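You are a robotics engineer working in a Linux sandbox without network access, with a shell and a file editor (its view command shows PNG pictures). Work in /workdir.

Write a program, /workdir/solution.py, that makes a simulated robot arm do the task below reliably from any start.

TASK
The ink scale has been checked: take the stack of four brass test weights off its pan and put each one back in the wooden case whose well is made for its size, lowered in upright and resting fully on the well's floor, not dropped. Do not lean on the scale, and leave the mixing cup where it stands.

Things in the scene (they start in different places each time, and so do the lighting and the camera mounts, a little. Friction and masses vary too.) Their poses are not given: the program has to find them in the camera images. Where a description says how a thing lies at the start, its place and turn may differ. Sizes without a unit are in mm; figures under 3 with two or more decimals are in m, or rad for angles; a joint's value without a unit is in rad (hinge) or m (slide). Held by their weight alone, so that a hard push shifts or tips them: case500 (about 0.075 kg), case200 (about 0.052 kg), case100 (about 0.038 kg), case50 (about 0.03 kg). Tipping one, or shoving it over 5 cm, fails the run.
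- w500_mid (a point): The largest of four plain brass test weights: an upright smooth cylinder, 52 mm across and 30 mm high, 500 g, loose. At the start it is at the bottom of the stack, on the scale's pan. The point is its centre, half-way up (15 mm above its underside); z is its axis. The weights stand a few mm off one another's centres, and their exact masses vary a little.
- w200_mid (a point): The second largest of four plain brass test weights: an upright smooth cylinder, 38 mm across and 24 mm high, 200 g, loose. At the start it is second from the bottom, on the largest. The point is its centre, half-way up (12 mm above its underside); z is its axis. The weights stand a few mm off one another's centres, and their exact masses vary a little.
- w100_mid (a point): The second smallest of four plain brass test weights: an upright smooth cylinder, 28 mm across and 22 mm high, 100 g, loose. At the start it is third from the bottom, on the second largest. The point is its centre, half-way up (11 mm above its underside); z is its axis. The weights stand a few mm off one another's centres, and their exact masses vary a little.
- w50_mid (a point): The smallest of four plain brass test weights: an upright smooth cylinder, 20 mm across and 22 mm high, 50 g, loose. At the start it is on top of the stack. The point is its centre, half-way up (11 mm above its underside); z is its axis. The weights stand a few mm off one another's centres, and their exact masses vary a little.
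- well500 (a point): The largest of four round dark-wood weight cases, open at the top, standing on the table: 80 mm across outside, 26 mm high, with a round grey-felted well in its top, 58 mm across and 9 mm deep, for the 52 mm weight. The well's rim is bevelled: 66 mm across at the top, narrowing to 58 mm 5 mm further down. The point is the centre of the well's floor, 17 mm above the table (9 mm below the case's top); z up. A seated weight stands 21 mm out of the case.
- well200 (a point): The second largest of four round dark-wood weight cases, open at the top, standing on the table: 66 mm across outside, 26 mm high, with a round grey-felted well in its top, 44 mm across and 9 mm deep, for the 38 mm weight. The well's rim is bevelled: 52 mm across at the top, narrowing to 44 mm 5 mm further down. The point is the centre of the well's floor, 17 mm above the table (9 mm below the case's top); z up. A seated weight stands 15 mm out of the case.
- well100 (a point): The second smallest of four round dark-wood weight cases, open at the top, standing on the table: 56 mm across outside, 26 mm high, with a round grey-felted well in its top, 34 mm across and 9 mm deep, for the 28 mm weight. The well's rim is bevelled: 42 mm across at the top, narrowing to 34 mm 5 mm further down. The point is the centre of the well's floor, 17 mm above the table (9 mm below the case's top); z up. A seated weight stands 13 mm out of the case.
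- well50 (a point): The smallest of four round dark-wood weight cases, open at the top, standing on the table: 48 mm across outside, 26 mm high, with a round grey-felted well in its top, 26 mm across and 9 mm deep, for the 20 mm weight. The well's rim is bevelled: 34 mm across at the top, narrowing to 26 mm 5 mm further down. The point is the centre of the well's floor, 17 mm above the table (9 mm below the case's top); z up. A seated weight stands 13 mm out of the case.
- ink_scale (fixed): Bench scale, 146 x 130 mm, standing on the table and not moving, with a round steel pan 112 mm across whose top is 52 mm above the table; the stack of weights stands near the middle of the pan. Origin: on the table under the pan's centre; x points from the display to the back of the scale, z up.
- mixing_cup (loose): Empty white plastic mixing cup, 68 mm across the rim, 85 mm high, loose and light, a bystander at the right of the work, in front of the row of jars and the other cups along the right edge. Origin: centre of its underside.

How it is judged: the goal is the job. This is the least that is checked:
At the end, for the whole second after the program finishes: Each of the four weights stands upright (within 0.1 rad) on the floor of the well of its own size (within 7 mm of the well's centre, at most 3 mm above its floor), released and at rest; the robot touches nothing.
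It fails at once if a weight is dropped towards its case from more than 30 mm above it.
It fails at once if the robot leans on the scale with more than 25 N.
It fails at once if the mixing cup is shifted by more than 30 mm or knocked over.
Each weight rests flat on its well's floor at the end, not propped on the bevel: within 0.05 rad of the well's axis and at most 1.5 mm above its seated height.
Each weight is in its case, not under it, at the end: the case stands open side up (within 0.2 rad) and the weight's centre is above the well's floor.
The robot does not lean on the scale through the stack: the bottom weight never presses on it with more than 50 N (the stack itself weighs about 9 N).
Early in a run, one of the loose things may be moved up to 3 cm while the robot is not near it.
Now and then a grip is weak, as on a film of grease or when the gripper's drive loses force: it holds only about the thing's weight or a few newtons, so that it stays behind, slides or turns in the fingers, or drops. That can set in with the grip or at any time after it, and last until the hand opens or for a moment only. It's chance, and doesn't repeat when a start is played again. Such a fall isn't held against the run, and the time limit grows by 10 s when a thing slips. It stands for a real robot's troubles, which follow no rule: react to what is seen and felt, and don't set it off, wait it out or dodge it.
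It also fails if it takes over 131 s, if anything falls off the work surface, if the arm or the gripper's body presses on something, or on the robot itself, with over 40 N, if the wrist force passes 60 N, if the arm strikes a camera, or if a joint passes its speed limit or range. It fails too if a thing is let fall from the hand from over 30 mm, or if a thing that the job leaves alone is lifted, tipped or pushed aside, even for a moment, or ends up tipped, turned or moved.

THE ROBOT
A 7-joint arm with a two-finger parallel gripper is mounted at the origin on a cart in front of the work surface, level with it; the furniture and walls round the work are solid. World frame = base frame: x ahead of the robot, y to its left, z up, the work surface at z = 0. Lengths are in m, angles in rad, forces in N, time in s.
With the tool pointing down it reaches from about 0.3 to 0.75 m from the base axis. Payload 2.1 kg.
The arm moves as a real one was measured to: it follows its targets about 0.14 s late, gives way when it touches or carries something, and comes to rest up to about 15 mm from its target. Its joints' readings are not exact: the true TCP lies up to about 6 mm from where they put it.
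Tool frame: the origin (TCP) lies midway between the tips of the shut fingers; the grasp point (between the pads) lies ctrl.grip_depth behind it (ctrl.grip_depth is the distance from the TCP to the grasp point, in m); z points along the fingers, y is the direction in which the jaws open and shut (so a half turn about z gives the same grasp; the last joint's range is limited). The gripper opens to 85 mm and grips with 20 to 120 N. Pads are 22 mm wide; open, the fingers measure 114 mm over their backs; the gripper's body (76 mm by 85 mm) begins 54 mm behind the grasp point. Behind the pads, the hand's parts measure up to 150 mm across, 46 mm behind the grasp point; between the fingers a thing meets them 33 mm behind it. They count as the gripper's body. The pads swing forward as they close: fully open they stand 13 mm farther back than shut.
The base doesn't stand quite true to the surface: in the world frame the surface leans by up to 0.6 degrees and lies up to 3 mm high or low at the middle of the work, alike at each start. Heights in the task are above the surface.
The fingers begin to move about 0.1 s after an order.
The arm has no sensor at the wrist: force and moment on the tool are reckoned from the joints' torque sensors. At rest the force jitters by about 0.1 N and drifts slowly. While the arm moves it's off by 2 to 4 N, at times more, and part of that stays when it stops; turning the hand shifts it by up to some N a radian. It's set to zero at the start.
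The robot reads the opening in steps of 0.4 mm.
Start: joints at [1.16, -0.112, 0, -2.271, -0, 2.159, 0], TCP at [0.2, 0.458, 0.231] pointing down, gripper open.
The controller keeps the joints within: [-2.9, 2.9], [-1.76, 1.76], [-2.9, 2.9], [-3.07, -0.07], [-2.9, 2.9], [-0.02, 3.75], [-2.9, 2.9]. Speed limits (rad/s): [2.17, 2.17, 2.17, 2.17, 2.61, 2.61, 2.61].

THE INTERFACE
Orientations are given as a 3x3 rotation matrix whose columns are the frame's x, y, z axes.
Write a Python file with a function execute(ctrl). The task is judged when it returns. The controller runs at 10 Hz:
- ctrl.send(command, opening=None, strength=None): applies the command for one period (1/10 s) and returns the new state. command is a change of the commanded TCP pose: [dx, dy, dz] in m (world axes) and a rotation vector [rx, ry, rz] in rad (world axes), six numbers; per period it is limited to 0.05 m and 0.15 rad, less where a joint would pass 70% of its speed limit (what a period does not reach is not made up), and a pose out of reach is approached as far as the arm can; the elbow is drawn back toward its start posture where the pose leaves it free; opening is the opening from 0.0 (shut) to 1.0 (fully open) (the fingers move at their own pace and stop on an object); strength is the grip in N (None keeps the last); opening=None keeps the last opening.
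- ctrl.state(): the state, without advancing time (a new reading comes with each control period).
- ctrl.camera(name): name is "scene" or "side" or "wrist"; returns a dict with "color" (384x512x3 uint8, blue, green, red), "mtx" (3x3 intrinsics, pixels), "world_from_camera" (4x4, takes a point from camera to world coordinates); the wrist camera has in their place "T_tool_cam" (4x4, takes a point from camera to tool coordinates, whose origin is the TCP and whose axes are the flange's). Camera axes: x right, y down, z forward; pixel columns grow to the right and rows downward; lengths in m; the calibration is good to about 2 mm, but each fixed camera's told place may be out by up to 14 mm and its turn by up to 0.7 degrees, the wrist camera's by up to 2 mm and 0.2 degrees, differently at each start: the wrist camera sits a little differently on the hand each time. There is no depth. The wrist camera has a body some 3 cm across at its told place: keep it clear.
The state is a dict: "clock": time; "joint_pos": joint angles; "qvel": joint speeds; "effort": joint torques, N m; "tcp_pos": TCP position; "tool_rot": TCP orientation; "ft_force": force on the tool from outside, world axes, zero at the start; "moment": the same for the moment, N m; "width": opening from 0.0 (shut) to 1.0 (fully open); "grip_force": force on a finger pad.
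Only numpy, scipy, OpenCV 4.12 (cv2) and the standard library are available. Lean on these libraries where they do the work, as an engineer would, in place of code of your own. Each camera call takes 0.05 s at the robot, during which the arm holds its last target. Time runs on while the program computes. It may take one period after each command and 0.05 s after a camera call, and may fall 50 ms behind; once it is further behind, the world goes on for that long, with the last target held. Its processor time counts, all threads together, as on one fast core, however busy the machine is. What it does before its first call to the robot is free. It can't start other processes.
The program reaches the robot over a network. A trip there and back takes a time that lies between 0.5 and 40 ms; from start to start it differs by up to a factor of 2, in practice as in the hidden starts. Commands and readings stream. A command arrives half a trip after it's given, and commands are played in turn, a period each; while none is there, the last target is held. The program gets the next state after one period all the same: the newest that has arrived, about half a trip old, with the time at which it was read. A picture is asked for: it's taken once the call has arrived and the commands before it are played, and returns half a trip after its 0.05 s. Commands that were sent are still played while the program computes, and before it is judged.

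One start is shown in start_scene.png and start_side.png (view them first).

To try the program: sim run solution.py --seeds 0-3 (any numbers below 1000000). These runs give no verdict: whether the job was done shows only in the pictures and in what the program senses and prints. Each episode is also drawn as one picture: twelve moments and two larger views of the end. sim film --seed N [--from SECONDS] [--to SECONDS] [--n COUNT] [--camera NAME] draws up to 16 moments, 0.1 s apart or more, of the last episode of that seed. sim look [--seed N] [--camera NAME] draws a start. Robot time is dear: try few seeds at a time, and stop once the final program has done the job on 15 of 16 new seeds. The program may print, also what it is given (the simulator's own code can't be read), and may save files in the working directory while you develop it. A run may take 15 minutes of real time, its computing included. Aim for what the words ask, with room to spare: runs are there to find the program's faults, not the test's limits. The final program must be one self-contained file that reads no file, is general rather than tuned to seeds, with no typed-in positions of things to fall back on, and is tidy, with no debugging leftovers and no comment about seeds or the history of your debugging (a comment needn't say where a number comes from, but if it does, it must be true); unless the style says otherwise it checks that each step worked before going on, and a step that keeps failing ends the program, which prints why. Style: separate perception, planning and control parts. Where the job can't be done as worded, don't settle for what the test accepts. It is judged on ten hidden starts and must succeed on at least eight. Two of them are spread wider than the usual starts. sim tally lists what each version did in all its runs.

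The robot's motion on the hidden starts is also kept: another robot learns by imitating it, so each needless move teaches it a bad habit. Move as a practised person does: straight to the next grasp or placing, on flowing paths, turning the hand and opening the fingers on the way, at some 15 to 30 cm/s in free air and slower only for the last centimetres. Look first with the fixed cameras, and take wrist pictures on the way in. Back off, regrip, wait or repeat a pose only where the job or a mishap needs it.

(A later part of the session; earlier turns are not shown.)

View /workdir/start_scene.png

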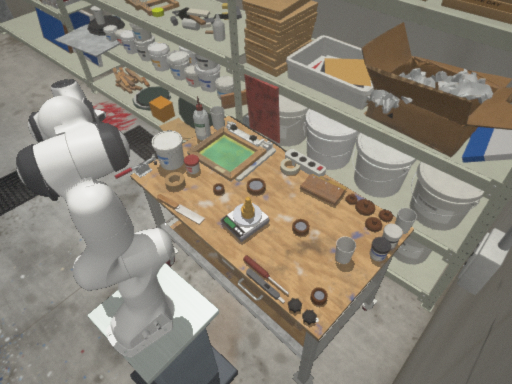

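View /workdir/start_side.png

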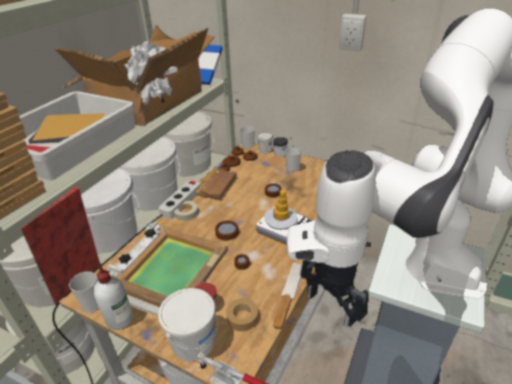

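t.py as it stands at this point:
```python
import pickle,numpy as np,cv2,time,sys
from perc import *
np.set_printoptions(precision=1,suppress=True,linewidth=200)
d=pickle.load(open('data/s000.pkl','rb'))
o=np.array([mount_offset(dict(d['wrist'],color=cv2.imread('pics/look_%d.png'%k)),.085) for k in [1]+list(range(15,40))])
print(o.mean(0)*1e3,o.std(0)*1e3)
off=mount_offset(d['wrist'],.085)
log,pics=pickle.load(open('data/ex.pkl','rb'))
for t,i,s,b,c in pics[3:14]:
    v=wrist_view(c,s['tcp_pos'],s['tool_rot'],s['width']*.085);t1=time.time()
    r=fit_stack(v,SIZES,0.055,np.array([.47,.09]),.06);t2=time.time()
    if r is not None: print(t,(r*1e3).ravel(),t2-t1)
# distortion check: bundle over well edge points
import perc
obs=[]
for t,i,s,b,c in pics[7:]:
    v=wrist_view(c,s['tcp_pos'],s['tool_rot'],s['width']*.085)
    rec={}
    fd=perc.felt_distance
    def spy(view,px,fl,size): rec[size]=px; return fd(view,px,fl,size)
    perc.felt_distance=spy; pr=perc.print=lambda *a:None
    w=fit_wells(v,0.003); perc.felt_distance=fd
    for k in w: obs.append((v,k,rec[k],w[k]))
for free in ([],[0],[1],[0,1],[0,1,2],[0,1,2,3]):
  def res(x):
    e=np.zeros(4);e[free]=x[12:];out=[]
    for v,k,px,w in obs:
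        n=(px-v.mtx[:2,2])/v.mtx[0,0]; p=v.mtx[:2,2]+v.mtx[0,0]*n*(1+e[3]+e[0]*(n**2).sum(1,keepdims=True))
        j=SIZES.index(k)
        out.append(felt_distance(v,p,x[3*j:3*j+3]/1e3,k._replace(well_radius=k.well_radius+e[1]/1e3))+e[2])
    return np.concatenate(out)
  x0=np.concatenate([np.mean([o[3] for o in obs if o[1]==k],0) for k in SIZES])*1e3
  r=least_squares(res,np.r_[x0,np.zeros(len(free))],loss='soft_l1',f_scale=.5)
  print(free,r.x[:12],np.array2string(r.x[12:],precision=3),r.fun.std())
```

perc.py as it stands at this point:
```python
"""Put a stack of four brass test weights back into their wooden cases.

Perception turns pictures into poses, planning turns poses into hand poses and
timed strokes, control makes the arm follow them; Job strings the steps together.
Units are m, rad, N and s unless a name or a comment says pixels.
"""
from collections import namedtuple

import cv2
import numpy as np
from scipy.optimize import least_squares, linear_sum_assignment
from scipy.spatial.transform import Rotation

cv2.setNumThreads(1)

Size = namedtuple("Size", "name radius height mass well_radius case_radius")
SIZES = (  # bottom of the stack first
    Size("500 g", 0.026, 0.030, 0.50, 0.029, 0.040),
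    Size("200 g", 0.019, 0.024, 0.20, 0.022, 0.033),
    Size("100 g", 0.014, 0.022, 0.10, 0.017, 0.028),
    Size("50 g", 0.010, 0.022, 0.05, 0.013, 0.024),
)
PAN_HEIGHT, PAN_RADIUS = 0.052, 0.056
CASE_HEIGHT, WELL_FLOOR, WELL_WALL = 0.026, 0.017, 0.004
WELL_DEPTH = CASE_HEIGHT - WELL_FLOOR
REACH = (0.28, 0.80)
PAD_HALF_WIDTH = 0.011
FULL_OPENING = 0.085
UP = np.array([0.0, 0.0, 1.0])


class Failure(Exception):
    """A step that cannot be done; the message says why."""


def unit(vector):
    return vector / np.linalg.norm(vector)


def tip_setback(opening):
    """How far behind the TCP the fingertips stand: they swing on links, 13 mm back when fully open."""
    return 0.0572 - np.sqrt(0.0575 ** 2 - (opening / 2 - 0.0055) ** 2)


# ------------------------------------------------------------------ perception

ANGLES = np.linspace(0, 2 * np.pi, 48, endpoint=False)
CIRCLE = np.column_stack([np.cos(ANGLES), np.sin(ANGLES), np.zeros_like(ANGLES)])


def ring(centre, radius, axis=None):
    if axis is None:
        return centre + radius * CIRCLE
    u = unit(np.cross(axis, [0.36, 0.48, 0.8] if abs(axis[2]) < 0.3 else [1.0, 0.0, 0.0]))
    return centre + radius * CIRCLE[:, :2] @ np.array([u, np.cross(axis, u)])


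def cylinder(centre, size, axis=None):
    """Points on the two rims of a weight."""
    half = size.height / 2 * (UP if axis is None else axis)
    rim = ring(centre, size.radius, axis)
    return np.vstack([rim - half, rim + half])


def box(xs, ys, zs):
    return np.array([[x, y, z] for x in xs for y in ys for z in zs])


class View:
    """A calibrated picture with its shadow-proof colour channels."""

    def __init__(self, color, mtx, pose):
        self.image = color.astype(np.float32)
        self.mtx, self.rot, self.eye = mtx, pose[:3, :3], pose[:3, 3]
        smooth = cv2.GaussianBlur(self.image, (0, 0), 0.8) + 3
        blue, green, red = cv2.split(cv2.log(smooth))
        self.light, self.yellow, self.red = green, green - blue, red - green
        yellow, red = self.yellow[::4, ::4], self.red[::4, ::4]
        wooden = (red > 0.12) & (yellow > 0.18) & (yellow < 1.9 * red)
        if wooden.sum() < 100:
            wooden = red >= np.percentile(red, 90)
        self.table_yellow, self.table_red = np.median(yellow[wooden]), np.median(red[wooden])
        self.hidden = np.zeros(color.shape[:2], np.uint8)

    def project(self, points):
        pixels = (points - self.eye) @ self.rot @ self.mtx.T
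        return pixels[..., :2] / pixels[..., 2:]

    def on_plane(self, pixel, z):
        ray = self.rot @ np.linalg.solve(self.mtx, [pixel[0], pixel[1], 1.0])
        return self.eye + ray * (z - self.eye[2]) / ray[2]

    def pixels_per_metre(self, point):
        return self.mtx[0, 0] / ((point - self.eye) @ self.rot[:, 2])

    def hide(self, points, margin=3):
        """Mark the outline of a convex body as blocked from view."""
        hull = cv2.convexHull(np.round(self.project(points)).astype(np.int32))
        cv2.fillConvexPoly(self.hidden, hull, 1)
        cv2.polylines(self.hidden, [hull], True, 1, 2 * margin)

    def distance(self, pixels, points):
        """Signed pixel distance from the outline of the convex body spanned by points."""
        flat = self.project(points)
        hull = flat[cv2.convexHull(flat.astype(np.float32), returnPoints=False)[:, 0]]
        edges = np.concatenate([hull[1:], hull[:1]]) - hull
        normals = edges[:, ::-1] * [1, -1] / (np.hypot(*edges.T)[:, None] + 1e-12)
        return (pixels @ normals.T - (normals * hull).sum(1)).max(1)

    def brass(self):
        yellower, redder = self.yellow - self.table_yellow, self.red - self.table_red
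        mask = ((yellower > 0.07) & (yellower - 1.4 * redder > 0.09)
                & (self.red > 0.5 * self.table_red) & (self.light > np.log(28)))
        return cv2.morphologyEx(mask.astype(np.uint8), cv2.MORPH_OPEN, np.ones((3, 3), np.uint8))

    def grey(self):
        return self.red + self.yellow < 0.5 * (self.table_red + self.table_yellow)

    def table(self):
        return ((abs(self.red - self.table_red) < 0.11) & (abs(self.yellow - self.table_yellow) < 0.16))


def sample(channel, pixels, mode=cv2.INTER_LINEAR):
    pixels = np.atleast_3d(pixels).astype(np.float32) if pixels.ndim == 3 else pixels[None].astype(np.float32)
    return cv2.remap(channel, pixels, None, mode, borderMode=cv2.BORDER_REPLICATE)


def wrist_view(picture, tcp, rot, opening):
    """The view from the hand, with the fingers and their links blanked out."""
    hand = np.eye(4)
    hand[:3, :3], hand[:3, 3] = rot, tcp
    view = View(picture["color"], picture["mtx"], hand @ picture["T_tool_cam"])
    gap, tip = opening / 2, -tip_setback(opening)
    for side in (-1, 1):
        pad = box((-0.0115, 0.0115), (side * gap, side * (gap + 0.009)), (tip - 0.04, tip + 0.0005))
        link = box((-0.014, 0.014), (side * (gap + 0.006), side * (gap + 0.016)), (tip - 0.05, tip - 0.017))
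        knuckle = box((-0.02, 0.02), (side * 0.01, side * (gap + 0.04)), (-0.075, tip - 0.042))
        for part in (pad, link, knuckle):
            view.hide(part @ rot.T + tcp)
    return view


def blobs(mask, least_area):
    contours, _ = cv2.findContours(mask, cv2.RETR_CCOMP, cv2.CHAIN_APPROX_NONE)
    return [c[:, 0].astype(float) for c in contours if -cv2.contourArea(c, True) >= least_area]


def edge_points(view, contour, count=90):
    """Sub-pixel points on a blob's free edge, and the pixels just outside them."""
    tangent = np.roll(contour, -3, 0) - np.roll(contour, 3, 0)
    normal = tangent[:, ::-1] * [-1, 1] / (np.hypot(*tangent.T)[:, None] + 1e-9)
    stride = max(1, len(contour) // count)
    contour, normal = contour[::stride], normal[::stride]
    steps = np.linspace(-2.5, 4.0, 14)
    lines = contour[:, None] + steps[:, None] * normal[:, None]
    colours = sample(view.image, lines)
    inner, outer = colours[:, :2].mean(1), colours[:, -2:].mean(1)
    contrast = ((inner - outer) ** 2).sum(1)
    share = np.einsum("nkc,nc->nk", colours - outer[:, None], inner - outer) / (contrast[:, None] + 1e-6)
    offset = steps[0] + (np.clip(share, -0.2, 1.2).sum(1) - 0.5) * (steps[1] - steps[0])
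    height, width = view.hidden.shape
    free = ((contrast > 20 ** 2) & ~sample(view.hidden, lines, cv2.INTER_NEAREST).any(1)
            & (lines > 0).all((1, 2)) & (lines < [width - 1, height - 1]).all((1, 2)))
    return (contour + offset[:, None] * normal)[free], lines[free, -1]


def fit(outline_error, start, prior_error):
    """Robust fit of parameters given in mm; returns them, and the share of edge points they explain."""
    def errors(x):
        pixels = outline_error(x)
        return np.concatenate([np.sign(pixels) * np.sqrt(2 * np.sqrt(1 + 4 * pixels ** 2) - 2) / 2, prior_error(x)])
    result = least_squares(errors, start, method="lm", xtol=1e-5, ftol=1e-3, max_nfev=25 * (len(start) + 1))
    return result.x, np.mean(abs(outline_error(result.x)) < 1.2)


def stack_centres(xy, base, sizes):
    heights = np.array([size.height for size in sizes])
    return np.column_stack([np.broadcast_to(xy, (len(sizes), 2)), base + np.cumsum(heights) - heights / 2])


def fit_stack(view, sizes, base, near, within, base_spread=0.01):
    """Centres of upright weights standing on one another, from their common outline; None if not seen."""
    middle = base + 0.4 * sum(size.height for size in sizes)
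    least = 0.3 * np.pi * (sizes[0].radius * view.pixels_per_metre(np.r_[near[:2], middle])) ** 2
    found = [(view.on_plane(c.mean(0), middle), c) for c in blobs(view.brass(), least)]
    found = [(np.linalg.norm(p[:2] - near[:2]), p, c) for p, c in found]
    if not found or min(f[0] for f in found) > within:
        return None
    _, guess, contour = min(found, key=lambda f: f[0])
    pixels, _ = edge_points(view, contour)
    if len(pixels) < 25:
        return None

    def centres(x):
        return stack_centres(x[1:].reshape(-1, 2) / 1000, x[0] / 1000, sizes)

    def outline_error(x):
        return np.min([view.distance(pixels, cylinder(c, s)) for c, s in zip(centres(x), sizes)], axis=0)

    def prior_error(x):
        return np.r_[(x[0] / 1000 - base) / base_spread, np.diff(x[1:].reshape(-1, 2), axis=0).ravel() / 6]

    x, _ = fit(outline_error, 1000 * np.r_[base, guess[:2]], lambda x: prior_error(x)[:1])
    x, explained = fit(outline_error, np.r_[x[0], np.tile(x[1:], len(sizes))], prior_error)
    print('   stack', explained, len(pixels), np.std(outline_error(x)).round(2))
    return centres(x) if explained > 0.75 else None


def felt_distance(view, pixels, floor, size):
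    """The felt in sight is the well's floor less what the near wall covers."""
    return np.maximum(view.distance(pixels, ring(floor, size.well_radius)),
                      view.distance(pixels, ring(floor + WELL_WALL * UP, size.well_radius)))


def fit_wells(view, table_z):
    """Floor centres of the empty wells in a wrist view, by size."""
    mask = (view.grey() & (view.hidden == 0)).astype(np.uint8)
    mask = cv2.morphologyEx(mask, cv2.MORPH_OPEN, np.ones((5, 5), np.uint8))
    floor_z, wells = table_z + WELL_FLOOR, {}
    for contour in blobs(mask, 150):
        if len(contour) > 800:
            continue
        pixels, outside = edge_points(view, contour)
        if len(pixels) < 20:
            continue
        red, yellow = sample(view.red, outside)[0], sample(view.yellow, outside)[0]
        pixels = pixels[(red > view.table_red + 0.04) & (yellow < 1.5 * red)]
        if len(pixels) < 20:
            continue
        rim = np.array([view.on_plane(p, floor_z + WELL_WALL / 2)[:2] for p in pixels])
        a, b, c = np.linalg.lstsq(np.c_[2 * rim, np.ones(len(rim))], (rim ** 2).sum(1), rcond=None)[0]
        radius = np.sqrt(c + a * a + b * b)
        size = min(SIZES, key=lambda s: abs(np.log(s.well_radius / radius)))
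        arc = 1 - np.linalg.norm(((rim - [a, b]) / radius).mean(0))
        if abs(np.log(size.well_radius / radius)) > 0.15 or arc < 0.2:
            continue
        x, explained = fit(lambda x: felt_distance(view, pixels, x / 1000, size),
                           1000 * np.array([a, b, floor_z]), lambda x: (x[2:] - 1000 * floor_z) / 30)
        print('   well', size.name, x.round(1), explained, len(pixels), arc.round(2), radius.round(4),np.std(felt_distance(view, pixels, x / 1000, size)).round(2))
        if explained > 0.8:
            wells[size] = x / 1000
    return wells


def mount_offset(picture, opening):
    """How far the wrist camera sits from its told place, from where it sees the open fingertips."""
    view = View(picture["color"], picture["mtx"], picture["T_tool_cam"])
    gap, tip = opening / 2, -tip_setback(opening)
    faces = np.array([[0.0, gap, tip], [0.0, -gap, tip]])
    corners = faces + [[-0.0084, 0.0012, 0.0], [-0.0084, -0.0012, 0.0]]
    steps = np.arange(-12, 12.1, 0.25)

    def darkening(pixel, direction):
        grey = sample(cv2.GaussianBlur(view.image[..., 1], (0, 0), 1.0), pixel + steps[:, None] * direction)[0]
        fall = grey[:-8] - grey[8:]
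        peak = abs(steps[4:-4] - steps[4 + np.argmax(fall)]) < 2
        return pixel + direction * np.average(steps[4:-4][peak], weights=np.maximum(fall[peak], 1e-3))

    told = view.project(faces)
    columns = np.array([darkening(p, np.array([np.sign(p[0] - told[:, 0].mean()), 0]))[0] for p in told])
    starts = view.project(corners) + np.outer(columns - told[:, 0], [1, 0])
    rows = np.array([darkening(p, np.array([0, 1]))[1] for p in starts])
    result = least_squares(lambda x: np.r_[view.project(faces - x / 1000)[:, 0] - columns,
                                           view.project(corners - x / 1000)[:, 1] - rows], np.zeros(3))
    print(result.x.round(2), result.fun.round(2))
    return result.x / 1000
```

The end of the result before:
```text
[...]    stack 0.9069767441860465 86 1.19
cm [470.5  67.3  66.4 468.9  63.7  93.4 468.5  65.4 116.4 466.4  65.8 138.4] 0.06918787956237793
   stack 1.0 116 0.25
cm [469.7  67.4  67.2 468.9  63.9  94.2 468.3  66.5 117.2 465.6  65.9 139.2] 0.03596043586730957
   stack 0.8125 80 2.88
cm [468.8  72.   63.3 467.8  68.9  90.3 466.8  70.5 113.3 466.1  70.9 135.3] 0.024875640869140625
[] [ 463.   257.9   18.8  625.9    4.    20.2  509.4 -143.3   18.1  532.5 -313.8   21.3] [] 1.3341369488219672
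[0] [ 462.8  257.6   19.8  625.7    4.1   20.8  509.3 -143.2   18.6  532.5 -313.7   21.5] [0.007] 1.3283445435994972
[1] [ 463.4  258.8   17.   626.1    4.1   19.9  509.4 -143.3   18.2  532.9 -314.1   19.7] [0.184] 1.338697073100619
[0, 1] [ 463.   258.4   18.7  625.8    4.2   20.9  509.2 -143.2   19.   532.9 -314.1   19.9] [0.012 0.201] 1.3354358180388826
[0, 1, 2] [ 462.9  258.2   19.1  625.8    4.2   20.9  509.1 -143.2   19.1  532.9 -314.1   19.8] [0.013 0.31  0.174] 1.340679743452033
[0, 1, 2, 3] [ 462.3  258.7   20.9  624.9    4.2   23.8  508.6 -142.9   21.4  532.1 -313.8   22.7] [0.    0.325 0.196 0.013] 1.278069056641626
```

```bash
cd /workdir; cat > t.py <<'E'
import pickle,numpy as np,cv2,time,sys
from perc import *
log,pics=pickle.load(open('data/ex.pkl','rb'))
o=[];o2=[]
for k in (4,6,10,13):
    t,i,s,b,c=pics[k]
    v=wrist_view(c,s['tcp_pos'],s['tool_rot'],s['width']*.085)
    ct=max(blobs(v.brass(),100),key=len); x,y=(ct.mean(0)-70).astype(int);x=min(x,372)
    im=cv2.resize(c['color'][y:y+140,x:x+140],None,fx=3.5,fy=3.5,interpolation=cv2.INTER_CUBIC)
    for p in edge_points(v,ct)[0]: cv2.circle(im,(int((p[0]-x+.5)*3.5),int((p[1]-y+.5)*3.5)),1,(0,255,0),-1)
    o.append(im)
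    m=(v.yellow-v.table_yellow-1.4*(v.red-v.table_red))[y:y+140,x:x+140]
    o2.append(cv2.resize(cv2.applyColorMap(np.clip(m*400+80,0,255).astype('u1'),cv2.COLORMAP_TURBO),None,fx=3.5,fy=3.5))
cv2.imwrite('v.png',np.vstack([np.hstack(o),np.hstack(o2)]))
E
python3 t.py
```

View /workdir/v.png

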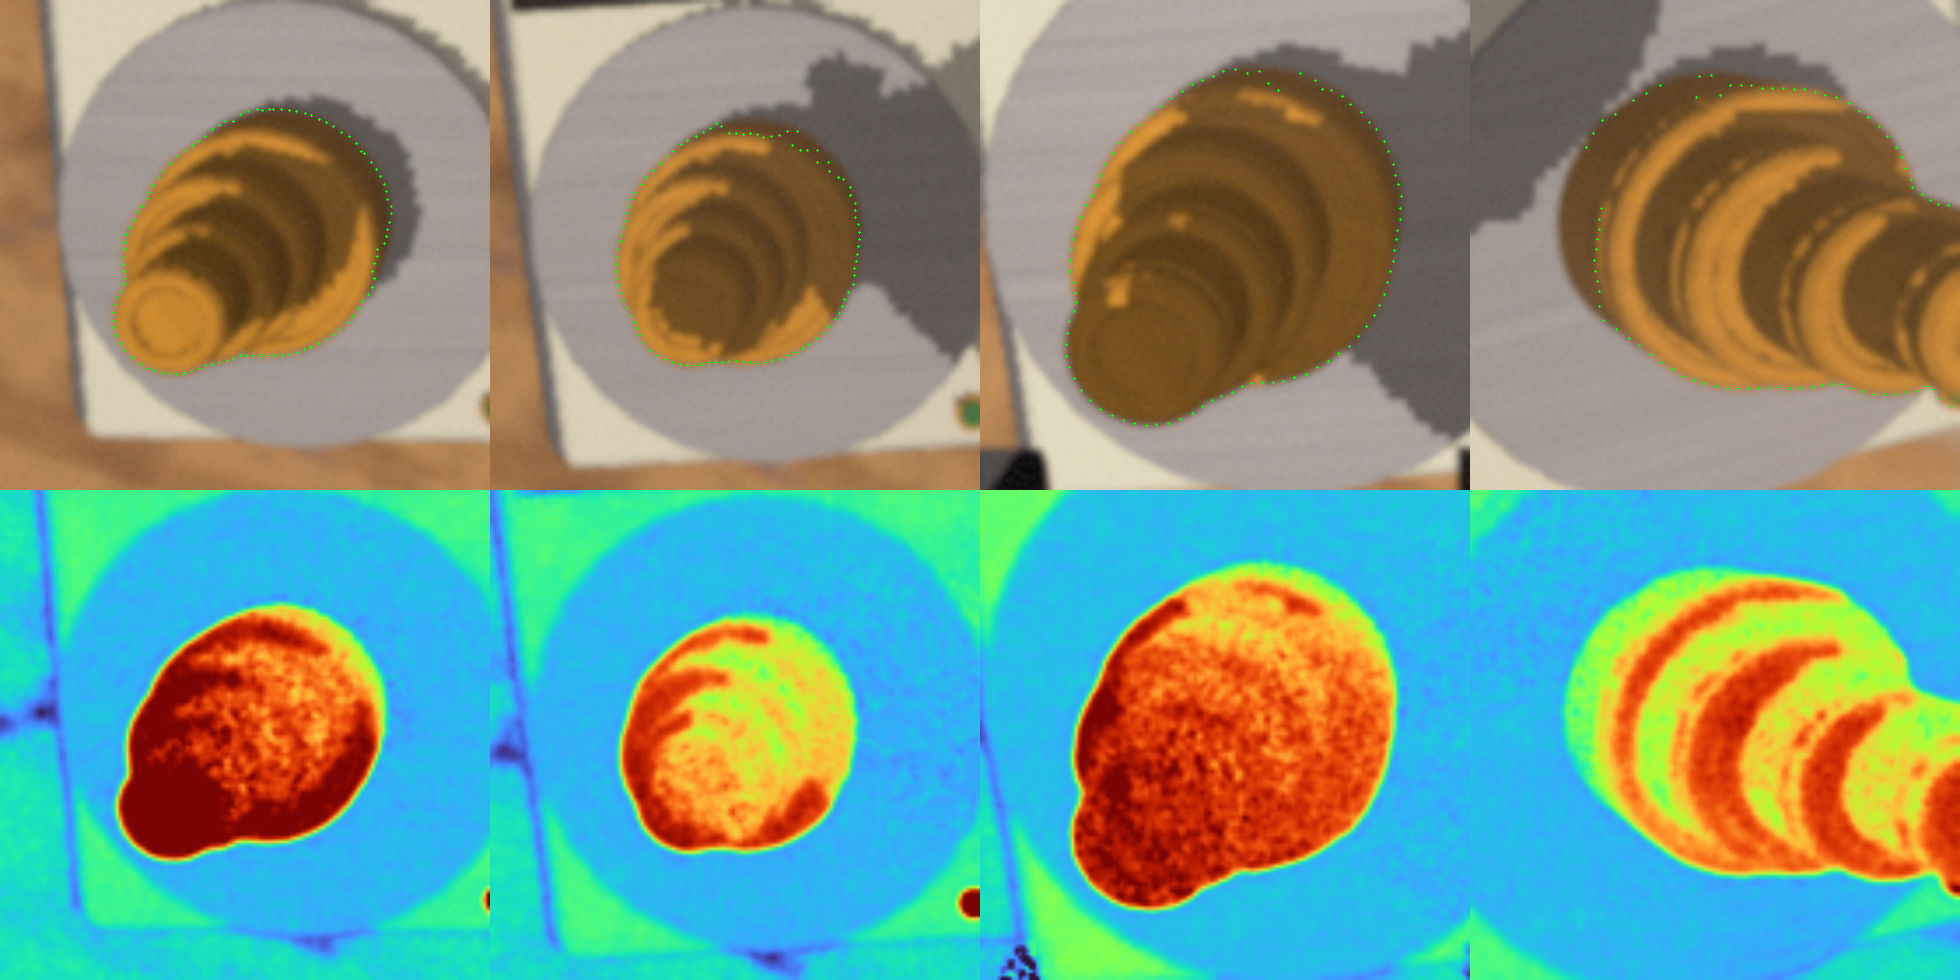

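```bash
cd /workdir; python3 - <<'E'
s=open('perc.py').read()
s=s.replace("((yellower > 0.07) & (yellower - 1.4 * redder > 0.09)","((self.yellow > 0.75 * self.table_yellow) & (yellower - 1.4 * redder > 0.1)")
s=s.replace("    print(result.x.round(2), result.fun.round(2))\n","")
s=s.replace('''    gap, tip = opening / 2, -tip_setback(opening)
    faces''','''    gap, tip = opening / 2 + 0.0002, -tip_setback(opening)
    faces''')
s=s.replace("pad = box((-0.0115, 0.0115), (side * gap, side * (gap + 0.009)), (tip - 0.04, tip + 0.0005))","pad = box((-0.009, 0.011), (side * gap, side * (gap + 0.008)), (tip - 0.04, tip))")
s=s.replace("link = box((-0.014, 0.014), (side * (gap + 0.006), side * (gap + 0.016)), (tip - 0.05, tip - 0.017))","link = box((-0.011, 0.011), (side * (gap + 0.006), side * (gap + 0.014)), (tip - 0.05, tip - 0.018))")
s=s.replace("knuckle = box((-0.02, 0.02), (side * 0.01, side * (gap + 0.04)), (-0.075, tip - 0.042))","knuckle = box((-0.015, 0.02), (side * (gap + 0.001), side * (gap + 0.04)), (-0.07, tip - 0.046))")
s=s.replace("def hide(self, points, margin=3)","def hide(self, points, margin=2)")
s+='''

CELL = 0.004
GRID = np.stack(np.meshgrid(np.arange(0.2, 0.9, CELL), np.arange(-0.6, 0.6, CELL), indexing="ij"), axis=-1)


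def in_reach(points):
    distance = np.hypot(points[..., 0], points[..., 1])
    return (distance > REACH[0]) & (distance < REACH[1]) & (points[..., 0] > 0.25)


def top_view(view, channel, z):
    """A channel resampled onto the table grid at height z."""
    return sample(channel, view.project(np.dstack([GRID, np.full(GRID.shape[:2], z)])))


def spot_stack(view):
    """Rough place of the whole stack in a fixed camera's view, and how badly its size fits."""
    spots = []
    for contour in blobs(view.brass(), 60):
        moments = cv2.moments(contour.astype(np.float32))
        middle = np.array([moments["m10"], moments["m01"]]) / moments["m00"]
        point = view.on_plane(middle, PAN_HEIGHT + 0.041)
        area = abs(moments["m00"]) / view.pixels_per_metre(point) ** 2
        if in_reach(point):
            spots.append((abs(np.log(area / 0.0036)), point[:2]))
    return min(spots, key=lambda spot: spot[0], default=(np.inf, None))


def case_candidates(view, count=7):
    """Places where a fixed camera shows a grey spot ringed with dark brown."""
    light = top_view(view, view.light, CASE_HEIGHT - 0.004)
    colour = top_view(view, view.red + view.yellow, CASE_HEIGHT - 0.004)
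    offsets = np.arange(-13, 14) * CELL
    x, y = np.meshgrid(offsets, offsets)
    radius, sector = np.hypot(x, y), (np.arctan2(y, x) // (np.pi / 2)) % 4

    def mean(channel, region):
        return cv2.filter2D(channel, -1, (region / region.sum()).astype(np.float32))

    scores = []
    for size in SIZES:
        felt = radius < 0.7 * size.well_radius
        wood = (radius > size.well_radius + 0.003) & (radius < size.case_radius + 0.001)
        quarters = np.sort([mean(light, wood & (sector == k)) for k in range(4)], axis=0)
        scores.append(np.minimum(mean(light, felt) - quarters[2], 2 * (mean(colour, wood) - mean(colour, felt))))
    score = np.max(scores, axis=0) * in_reach(GRID)
    peaks = np.argwhere((score == cv2.dilate(score, np.ones((13, 13)))) & (score > 0.06))
    peaks = sorted(map(tuple, peaks), key=lambda cell: -score[cell])[:count]
    return [(GRID[cell], SIZES[np.argmax([s[cell] for s in scores])]) for cell in peaks]


def match_case(view, xy, size):
    """Fit a blurred drawing of a case to a fixed camera's view: its place, well radius and likeness."""
    centre = np.r_[xy, CASE_HEIGHT / 2]
    span = (size.case_radius + 0.014) * view.pixels_per_metre(centre)
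    steps = np.arange(-int(span), int(span) + 1)
    patch = np.stack(np.meshgrid(steps, steps), axis=-1).reshape(-1, 2)
    pixels = patch[np.hypot(*patch.T) <= span] + np.round(view.project(centre))
    colours = sample(view.image, pixels)[0]

    def shares(x):
        foot, well, blur = np.r_[x[:2] / 1000, 0.0], abs(x[2]) / 1000, 0.2 + abs(x[3])
        rim = ring(foot, well + size.case_radius - size.well_radius)[::2]
        body = view.distance(pixels, np.vstack([rim, rim + CASE_HEIGHT * UP]))
        felt = felt_distance(view, pixels, foot + WELL_FLOOR * UP, size._replace(well_radius=well))
        body, felt = 0.5 - 0.5 * np.tanh(np.array([body, felt]) / blur)
        return np.column_stack([felt, body - felt, 1 - body])

    def errors(x):
        drawing = shares(x)
        return (drawing @ np.linalg.lstsq(drawing, colours, rcond=None)[0] - colours).ravel()

    result = least_squares(errors, np.r_[1000 * xy, 1000 * size.well_radius, 1.0], method="lm",
                           ftol=1e-2, max_nfev=30)
    felt, wood, around = np.maximum(np.linalg.lstsq(shares(result.x), colours, rcond=None)[0], 1)
    looks_right = (wood[1] < 0.8 * min(felt[1], around[1]) and wood[2] > 1.2 * wood[0]
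                   and np.log(felt[2] / felt[0]) < 0.6 * (view.table_red + view.table_yellow))
    likeness = 1 - np.mean(result.fun ** 2) / colours.var(axis=0).mean()
    return result.x[:2] / 1000, abs(result.x[2]) / 1000, likeness * looks_right


def spot_cases(views):
    """Rough place of each case that the fixed cameras show, by size."""
    groups = []
    for view in views:
        for xy, size in case_candidates(view):
            xy, radius, likeness = match_case(view, xy, size)
            print('     ', xy.round(3), (radius*1e3).round(1), likeness.round(2))
            if likeness < 0.5 or not 0.008 < radius < 0.036:
                continue
            group = next((g for g in groups if np.linalg.norm(g[0][:2] - xy) < 0.045), None)
            if group is None:
                groups.append(group := [])
            group.append(np.r_[xy, radius, likeness])
    spots, costs = [], []
    for group in map(np.array, groups):
        trust = 1 / (1.05 - group[:, 3]) ** 2
        x, y, radius = np.average(group[:, :3], axis=0, weights=trust)
        spots.append(np.array([x, y]))
        costs.append([((radius - size.well_radius) / 0.003) ** 2 - 2 * np.log(trust.sum()) for size in SIZES])
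    rows, columns = linear_sum_assignment(np.reshape(costs, (-1, len(SIZES))))
    return {SIZES[column]: spots[row] for row, column in zip(rows, columns)}


def clutter_distance(views, cases):
    """Distance on the table grid to anything that may stand 6 cm tall: no view shows bare table behind it."""
    occupied = np.ones(GRID.shape[:2], np.uint8)
    for view in views:
        bare = view.table().astype(np.uint8)
        for size, xy in cases.items():
            rim = ring(np.r_[xy, 0.0], size.case_radius + 0.012)
            outline = view.project(np.vstack([rim, rim + CASE_HEIGHT * UP]))
            cv2.fillConvexPoly(bare, cv2.convexHull(outline.astype(np.int32)), 1)
        occupied &= 1 - top_view(view, bare, 0.06)
    occupied = cv2.morphologyEx(occupied, cv2.MORPH_OPEN, cv2.getStructuringElement(cv2.MORPH_ELLIPSE, (9, 9)))
    return CELL * cv2.distanceTransform(1 - occupied, cv2.DIST_L2, 5)
'''
open('perc.py','w').write(s)
E
for s in 2 3 4 5 6 7 8 9 10 11 12 13; do sim look --seed $s --camera side | tail -1; done | tr '\n' ' '
cat > t.py <<'E'
import pickle,numpy as np,cv2,time,sys
from perc import *
import perc
d=pickle.load(open('data/s001.pkl','rb'))
out=[]
sets=[[pickle.load(open('data/s00%d.pkl'%k,'rb'))[n] for n in ('scene','side')] for k in (0,1)]
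for k in [2,3,4,5,6,7,8,9,11,12,13,14]: sets.append([dict(d['scene'],color=cv2.imread('pics/look_%d.png'%k))])
for i,cs in enumerate(sets):
    t=time.time()
    vs=[View(c['color'],c['mtx'],c['world_from_camera']) for c in cs]
    st=[spot_stack(v) for v in vs]; ca=spot_cases(vs); cl=clutter_distance(vs,ca)
    print(i,st,time.time()-t)
    im=top_view(vs[0],cs[0]['color'],.026); im[cl==0,0]=255
    im=cv2.resize(im[::-1,::-1],None,fx=2,fy=2)
    f=lambda p:(int((0.6-p[1])/.002),int((0.9-p[0])/.002))
    for k,p in ca.items(): cv2.putText(im,k.name,f(p),0,.5,(0,255,0),1)
    cv2.circle(im,f(st[0][1]),4,(0,0,255),-1); out.append(im)
out.append(out[0]*0)
cv2.imwrite('v.png',np.vstack([np.hstack(out[i:i+3]) for i in range(0,15,3)]))
E
python3 t.py
```

View /workdir/v.png

```text
picture: /workdir/pics/look_40.png picture: /workdir/pics/look_41.png picture: /workdir/pics/look_42.png picture: /workdir/pics/look_43.png picture: /workdir/pics/look_44.png picture: /workdir/pics/look_45.png picture: /workdir/pics/look_46.png picture: /workdir/pics/look_47.png picture: /workdir/pics/look_48.png picture: /workdir/pics/look_49.png picture: /workdir/pics/look_50.png picture: /workdir/pics/look_51.png       [0.469 0.283] 28.6 0.93
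      [0.625 0.014] 21.6 0.93
      [ 0.51  -0.132] 16.6 0.91
      [ 0.535 -0.3  ] 12.7 0.9
      [0.428 0.12 ] 25.4 0.0
      [ 0.323 -0.295] 1.6 0.0
      [0.526 0.06 ] 27.1 0.0
      [0.458 0.278] 28.3 0.92
      [0.612 0.008] 20.6 0.93
      [ 0.499 -0.141] 14.8 0.92
      [0.419 0.003] 15.2 0.0
      [0.457 0.546] 3.4 0.0
      [ 0.411 -0.05 ] 26.5 0.0
      [0.357 0.237] 3.3 0.0
0 [(np.float64(0.45749553565083406), array([0.46507651, 0.06922313])), (np.float64(0.20272625958937632), array([0.45837037, 0.06590202]))] 0.5000073909759521
      [ 0.525 -0.34 ] 29.2 0.89
      [ 0.54  -0.213] 22.4 0.88
      [ 0.652 -0.101] 16.8 0.92
      [ 0.258 -0.237] 1.7 0.16
      [ 0.311 -0.296] 9.2 0.0
      [0.433 0.238] 12.7 0.92
      [0.282 0.241] 28.4 0.0
      [ 0.529 -0.185] 20.9 0.56
      [0.42  0.249] 10.9 0.94
      [0.353 0.259] 0.8 0.0
      [0.245 0.271] 20.6 0.0
      [ 0.524 -0.305] 15.5 0.74
      [0.427 0.051] 37.9 0.0
      [ 0.636 -0.073] 14.4 0.94
1 [(np.float64(0.26462792498378374), array([ 0.47779815, -0.01190557])), (np.float64(0.19938751813178585), array([0.46941879, 0.00939556]))] 0.49471211433410645
      [ 0.511 -0.39 ] 22.7 0.7
      [0.698 0.089] 28.7 0.87
      [ 0.677 -0.128] 16.8 0.86
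      [ 0.297 -0.283] 5.2 0.0
      [0.441 0.02 ] 39.7 0.0
      [0.354 0.259] 20.4 0.0
      [0.505 0.242] 12.5 0.89
2 [(np.float64(0.3387066924836109), array([0.46787893, 0.02475657]))] 0.22423553466796875
      [0.511 0.235] 27.9 0.94
      [ 0.559 -0.081] 20.8 0.91
      [ 0.661 -0.075] 15.7 0.93
      [ 0.451 -0.21 ] 12.0 0.91
      [0.432 0.064] 7.2 0.0
      [ 0.489 -0.028] 27.5 0.0
      [ 0.281 -0.308] 13.7 0.0
3 [(np.float64(0.4473267880998412), array([ 0.43434721, -0.01177927]))] 0.21985602378845215
      [ 0.538 -0.317] 28.3 0.87
      [0.614 0.075] 21.5 0.93
      [0.496 0.242] 16.4 0.94
      [ 0.417 -0.171] 12.3 0.91
      [ 0.293 -0.294] 10.5 0.0
      [0.346 0.247] 17.5 0.0
      [0.434 0.009] 45.3 0.0
4 [(np.float64(0.44498902744557656), array([0.46448749, 0.00720122]))] 0.236283540725708
      [ 0.442 -0.27 ] 28.2 0.86
      [ 0.647 -0.018] 20.7 0.92
      [0.46  0.264] 15.5 0.94
      [ 0.632 -0.156] 11.5 0.94
      [0.273 0.595] 15.7 0.1
      [ 0.271 -0.33 ] 17.0 0.0
      [ 0.464 -0.006] 33.3 0.0
5 [(np.float64(0.3019982194856951), array([0.42173824, 0.01753301]))] 0.20531749725341797
      [ 0.532 -0.236] 28.3 0.86
      [0.474 0.2  ] 21.4 0.91
      [0.645 0.095] 16.0 0.92
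      [ 0.413 -0.179] 12.3 0.94
      [ 0.285 -0.319] 11.3 0.0
      [ 0.474 -0.063] 29.8 0.0
      [0.33  0.211] 13.8 0.0
6 [(np.float64(0.4091375176576353), array([ 0.44487321, -0.03580576]))] 0.22636771202087402
      [ 0.417 -0.341] 28.1 0.94
      [0.64  0.032] 20.7 0.93
      [0.434 0.254] 15.8 0.93
      [ 0.583 -0.267] 11.9 0.88
      [ 0.29  -0.301] 11.1 0.0
      [0.422 0.13 ] 5.2 0.0
      [0.587 0.184] 13.1 0.0
7 [(np.float64(0.2378690385086891), array([0.42702612, 0.0655157 ]))] 0.23795533180236816
      [ 0.405 -0.344] 20.9 0.94
      [ 0.497 -0.243] 27.9 0.89
      [0.632 0.002] 15.4 0.93
      [0.472 0.043] 23.9 0.0
      [0.409 0.111] 15.3 0.0
      [0.414 0.183] 11.8 0.91
      [ 0.279 -0.304] 16.8 0.0
8 [(np.float64(0.3408384324501396), array([0.43211997, 0.06433232]))] 0.21394944190979004
      [0.665 0.082] 28.9 0.92
      [ 0.391 -0.314] 17.1 0.9
      [0.484 0.159] 21.8 0.93
      [ 0.531 -0.285] 13.0 0.92
      [0.421 0.062] 25.4 0.0
      [ 0.301 -0.304] 14.0 0.0
      [ 0.295 -0.119] 22.1 0.0
9 [(np.float64(0.20249011531402902), array([0.45209281, 0.02060525]))] 0.2280747890472412
      [ 0.607 -0.269] 16.0 0.93
      [ 0.653 -0.059] 21.0 0.95
      [0.464 0.246] 28.7 0.9
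      [ 0.379 -0.272] 12.0 0.93
      [ 0.287 -0.293] 0.5 0.0
      [0.797 0.031] 848.9 0.0
      [0.34  0.246] 19.1 0.0
10 [(np.float64(0.33895132972635095), array([ 0.4574919, -0.0421867]))] 0.21751618385314941
      [ 0.478 -0.382] 27.7 0.82
      [ 0.588 -0.267] 15.7 0.74
      [0.451 0.288] 20.9 0.74
      [0.429 0.056] 4.8 0.0
      [ 0.574 -0.123] 11.6 0.77
      [ 0.496 -0.002] 1.7 0.0
      [ 0.302 -0.312] 9.0 0.0
11 [(np.float64(0.29739444870893395), array([ 0.43305168, -0.00364255]))] 0.1851353645324707
      [ 0.536 -0.183] 28.2 0.88
      [ 0.666 -0.2  ] 16.1 0.93
      [ 0.656 -0.074] 21.1 0.93
      [0.488 0.041] 34.9 0.0
      [ 0.3   -0.297] 0.5 0.0
      [0.428 0.065] 8.8 0.0
      [0.447 0.136] 23.0 0.0
12 [(np.float64(0.39125475337941695), array([0.44919686, 0.06188294]))] 0.18230700492858887
      [ 0.613 -0.179] 28.8 0.92
      [ 0.446 -0.156] 22.0 0.93
      [0.515 0.348] 16.9 0.91
      [0.643 0.025] 12.3 0.91
      [0.475 0.168] 7.3 0.0
      [ 0.293 -0.289] 5.8 0.0
      [0.362 0.26 ] 15.1 0.0
13 [(np.float64(0.21935329525697603), array([0.47734082, 0.09560355]))] 0.1780407428741455
```

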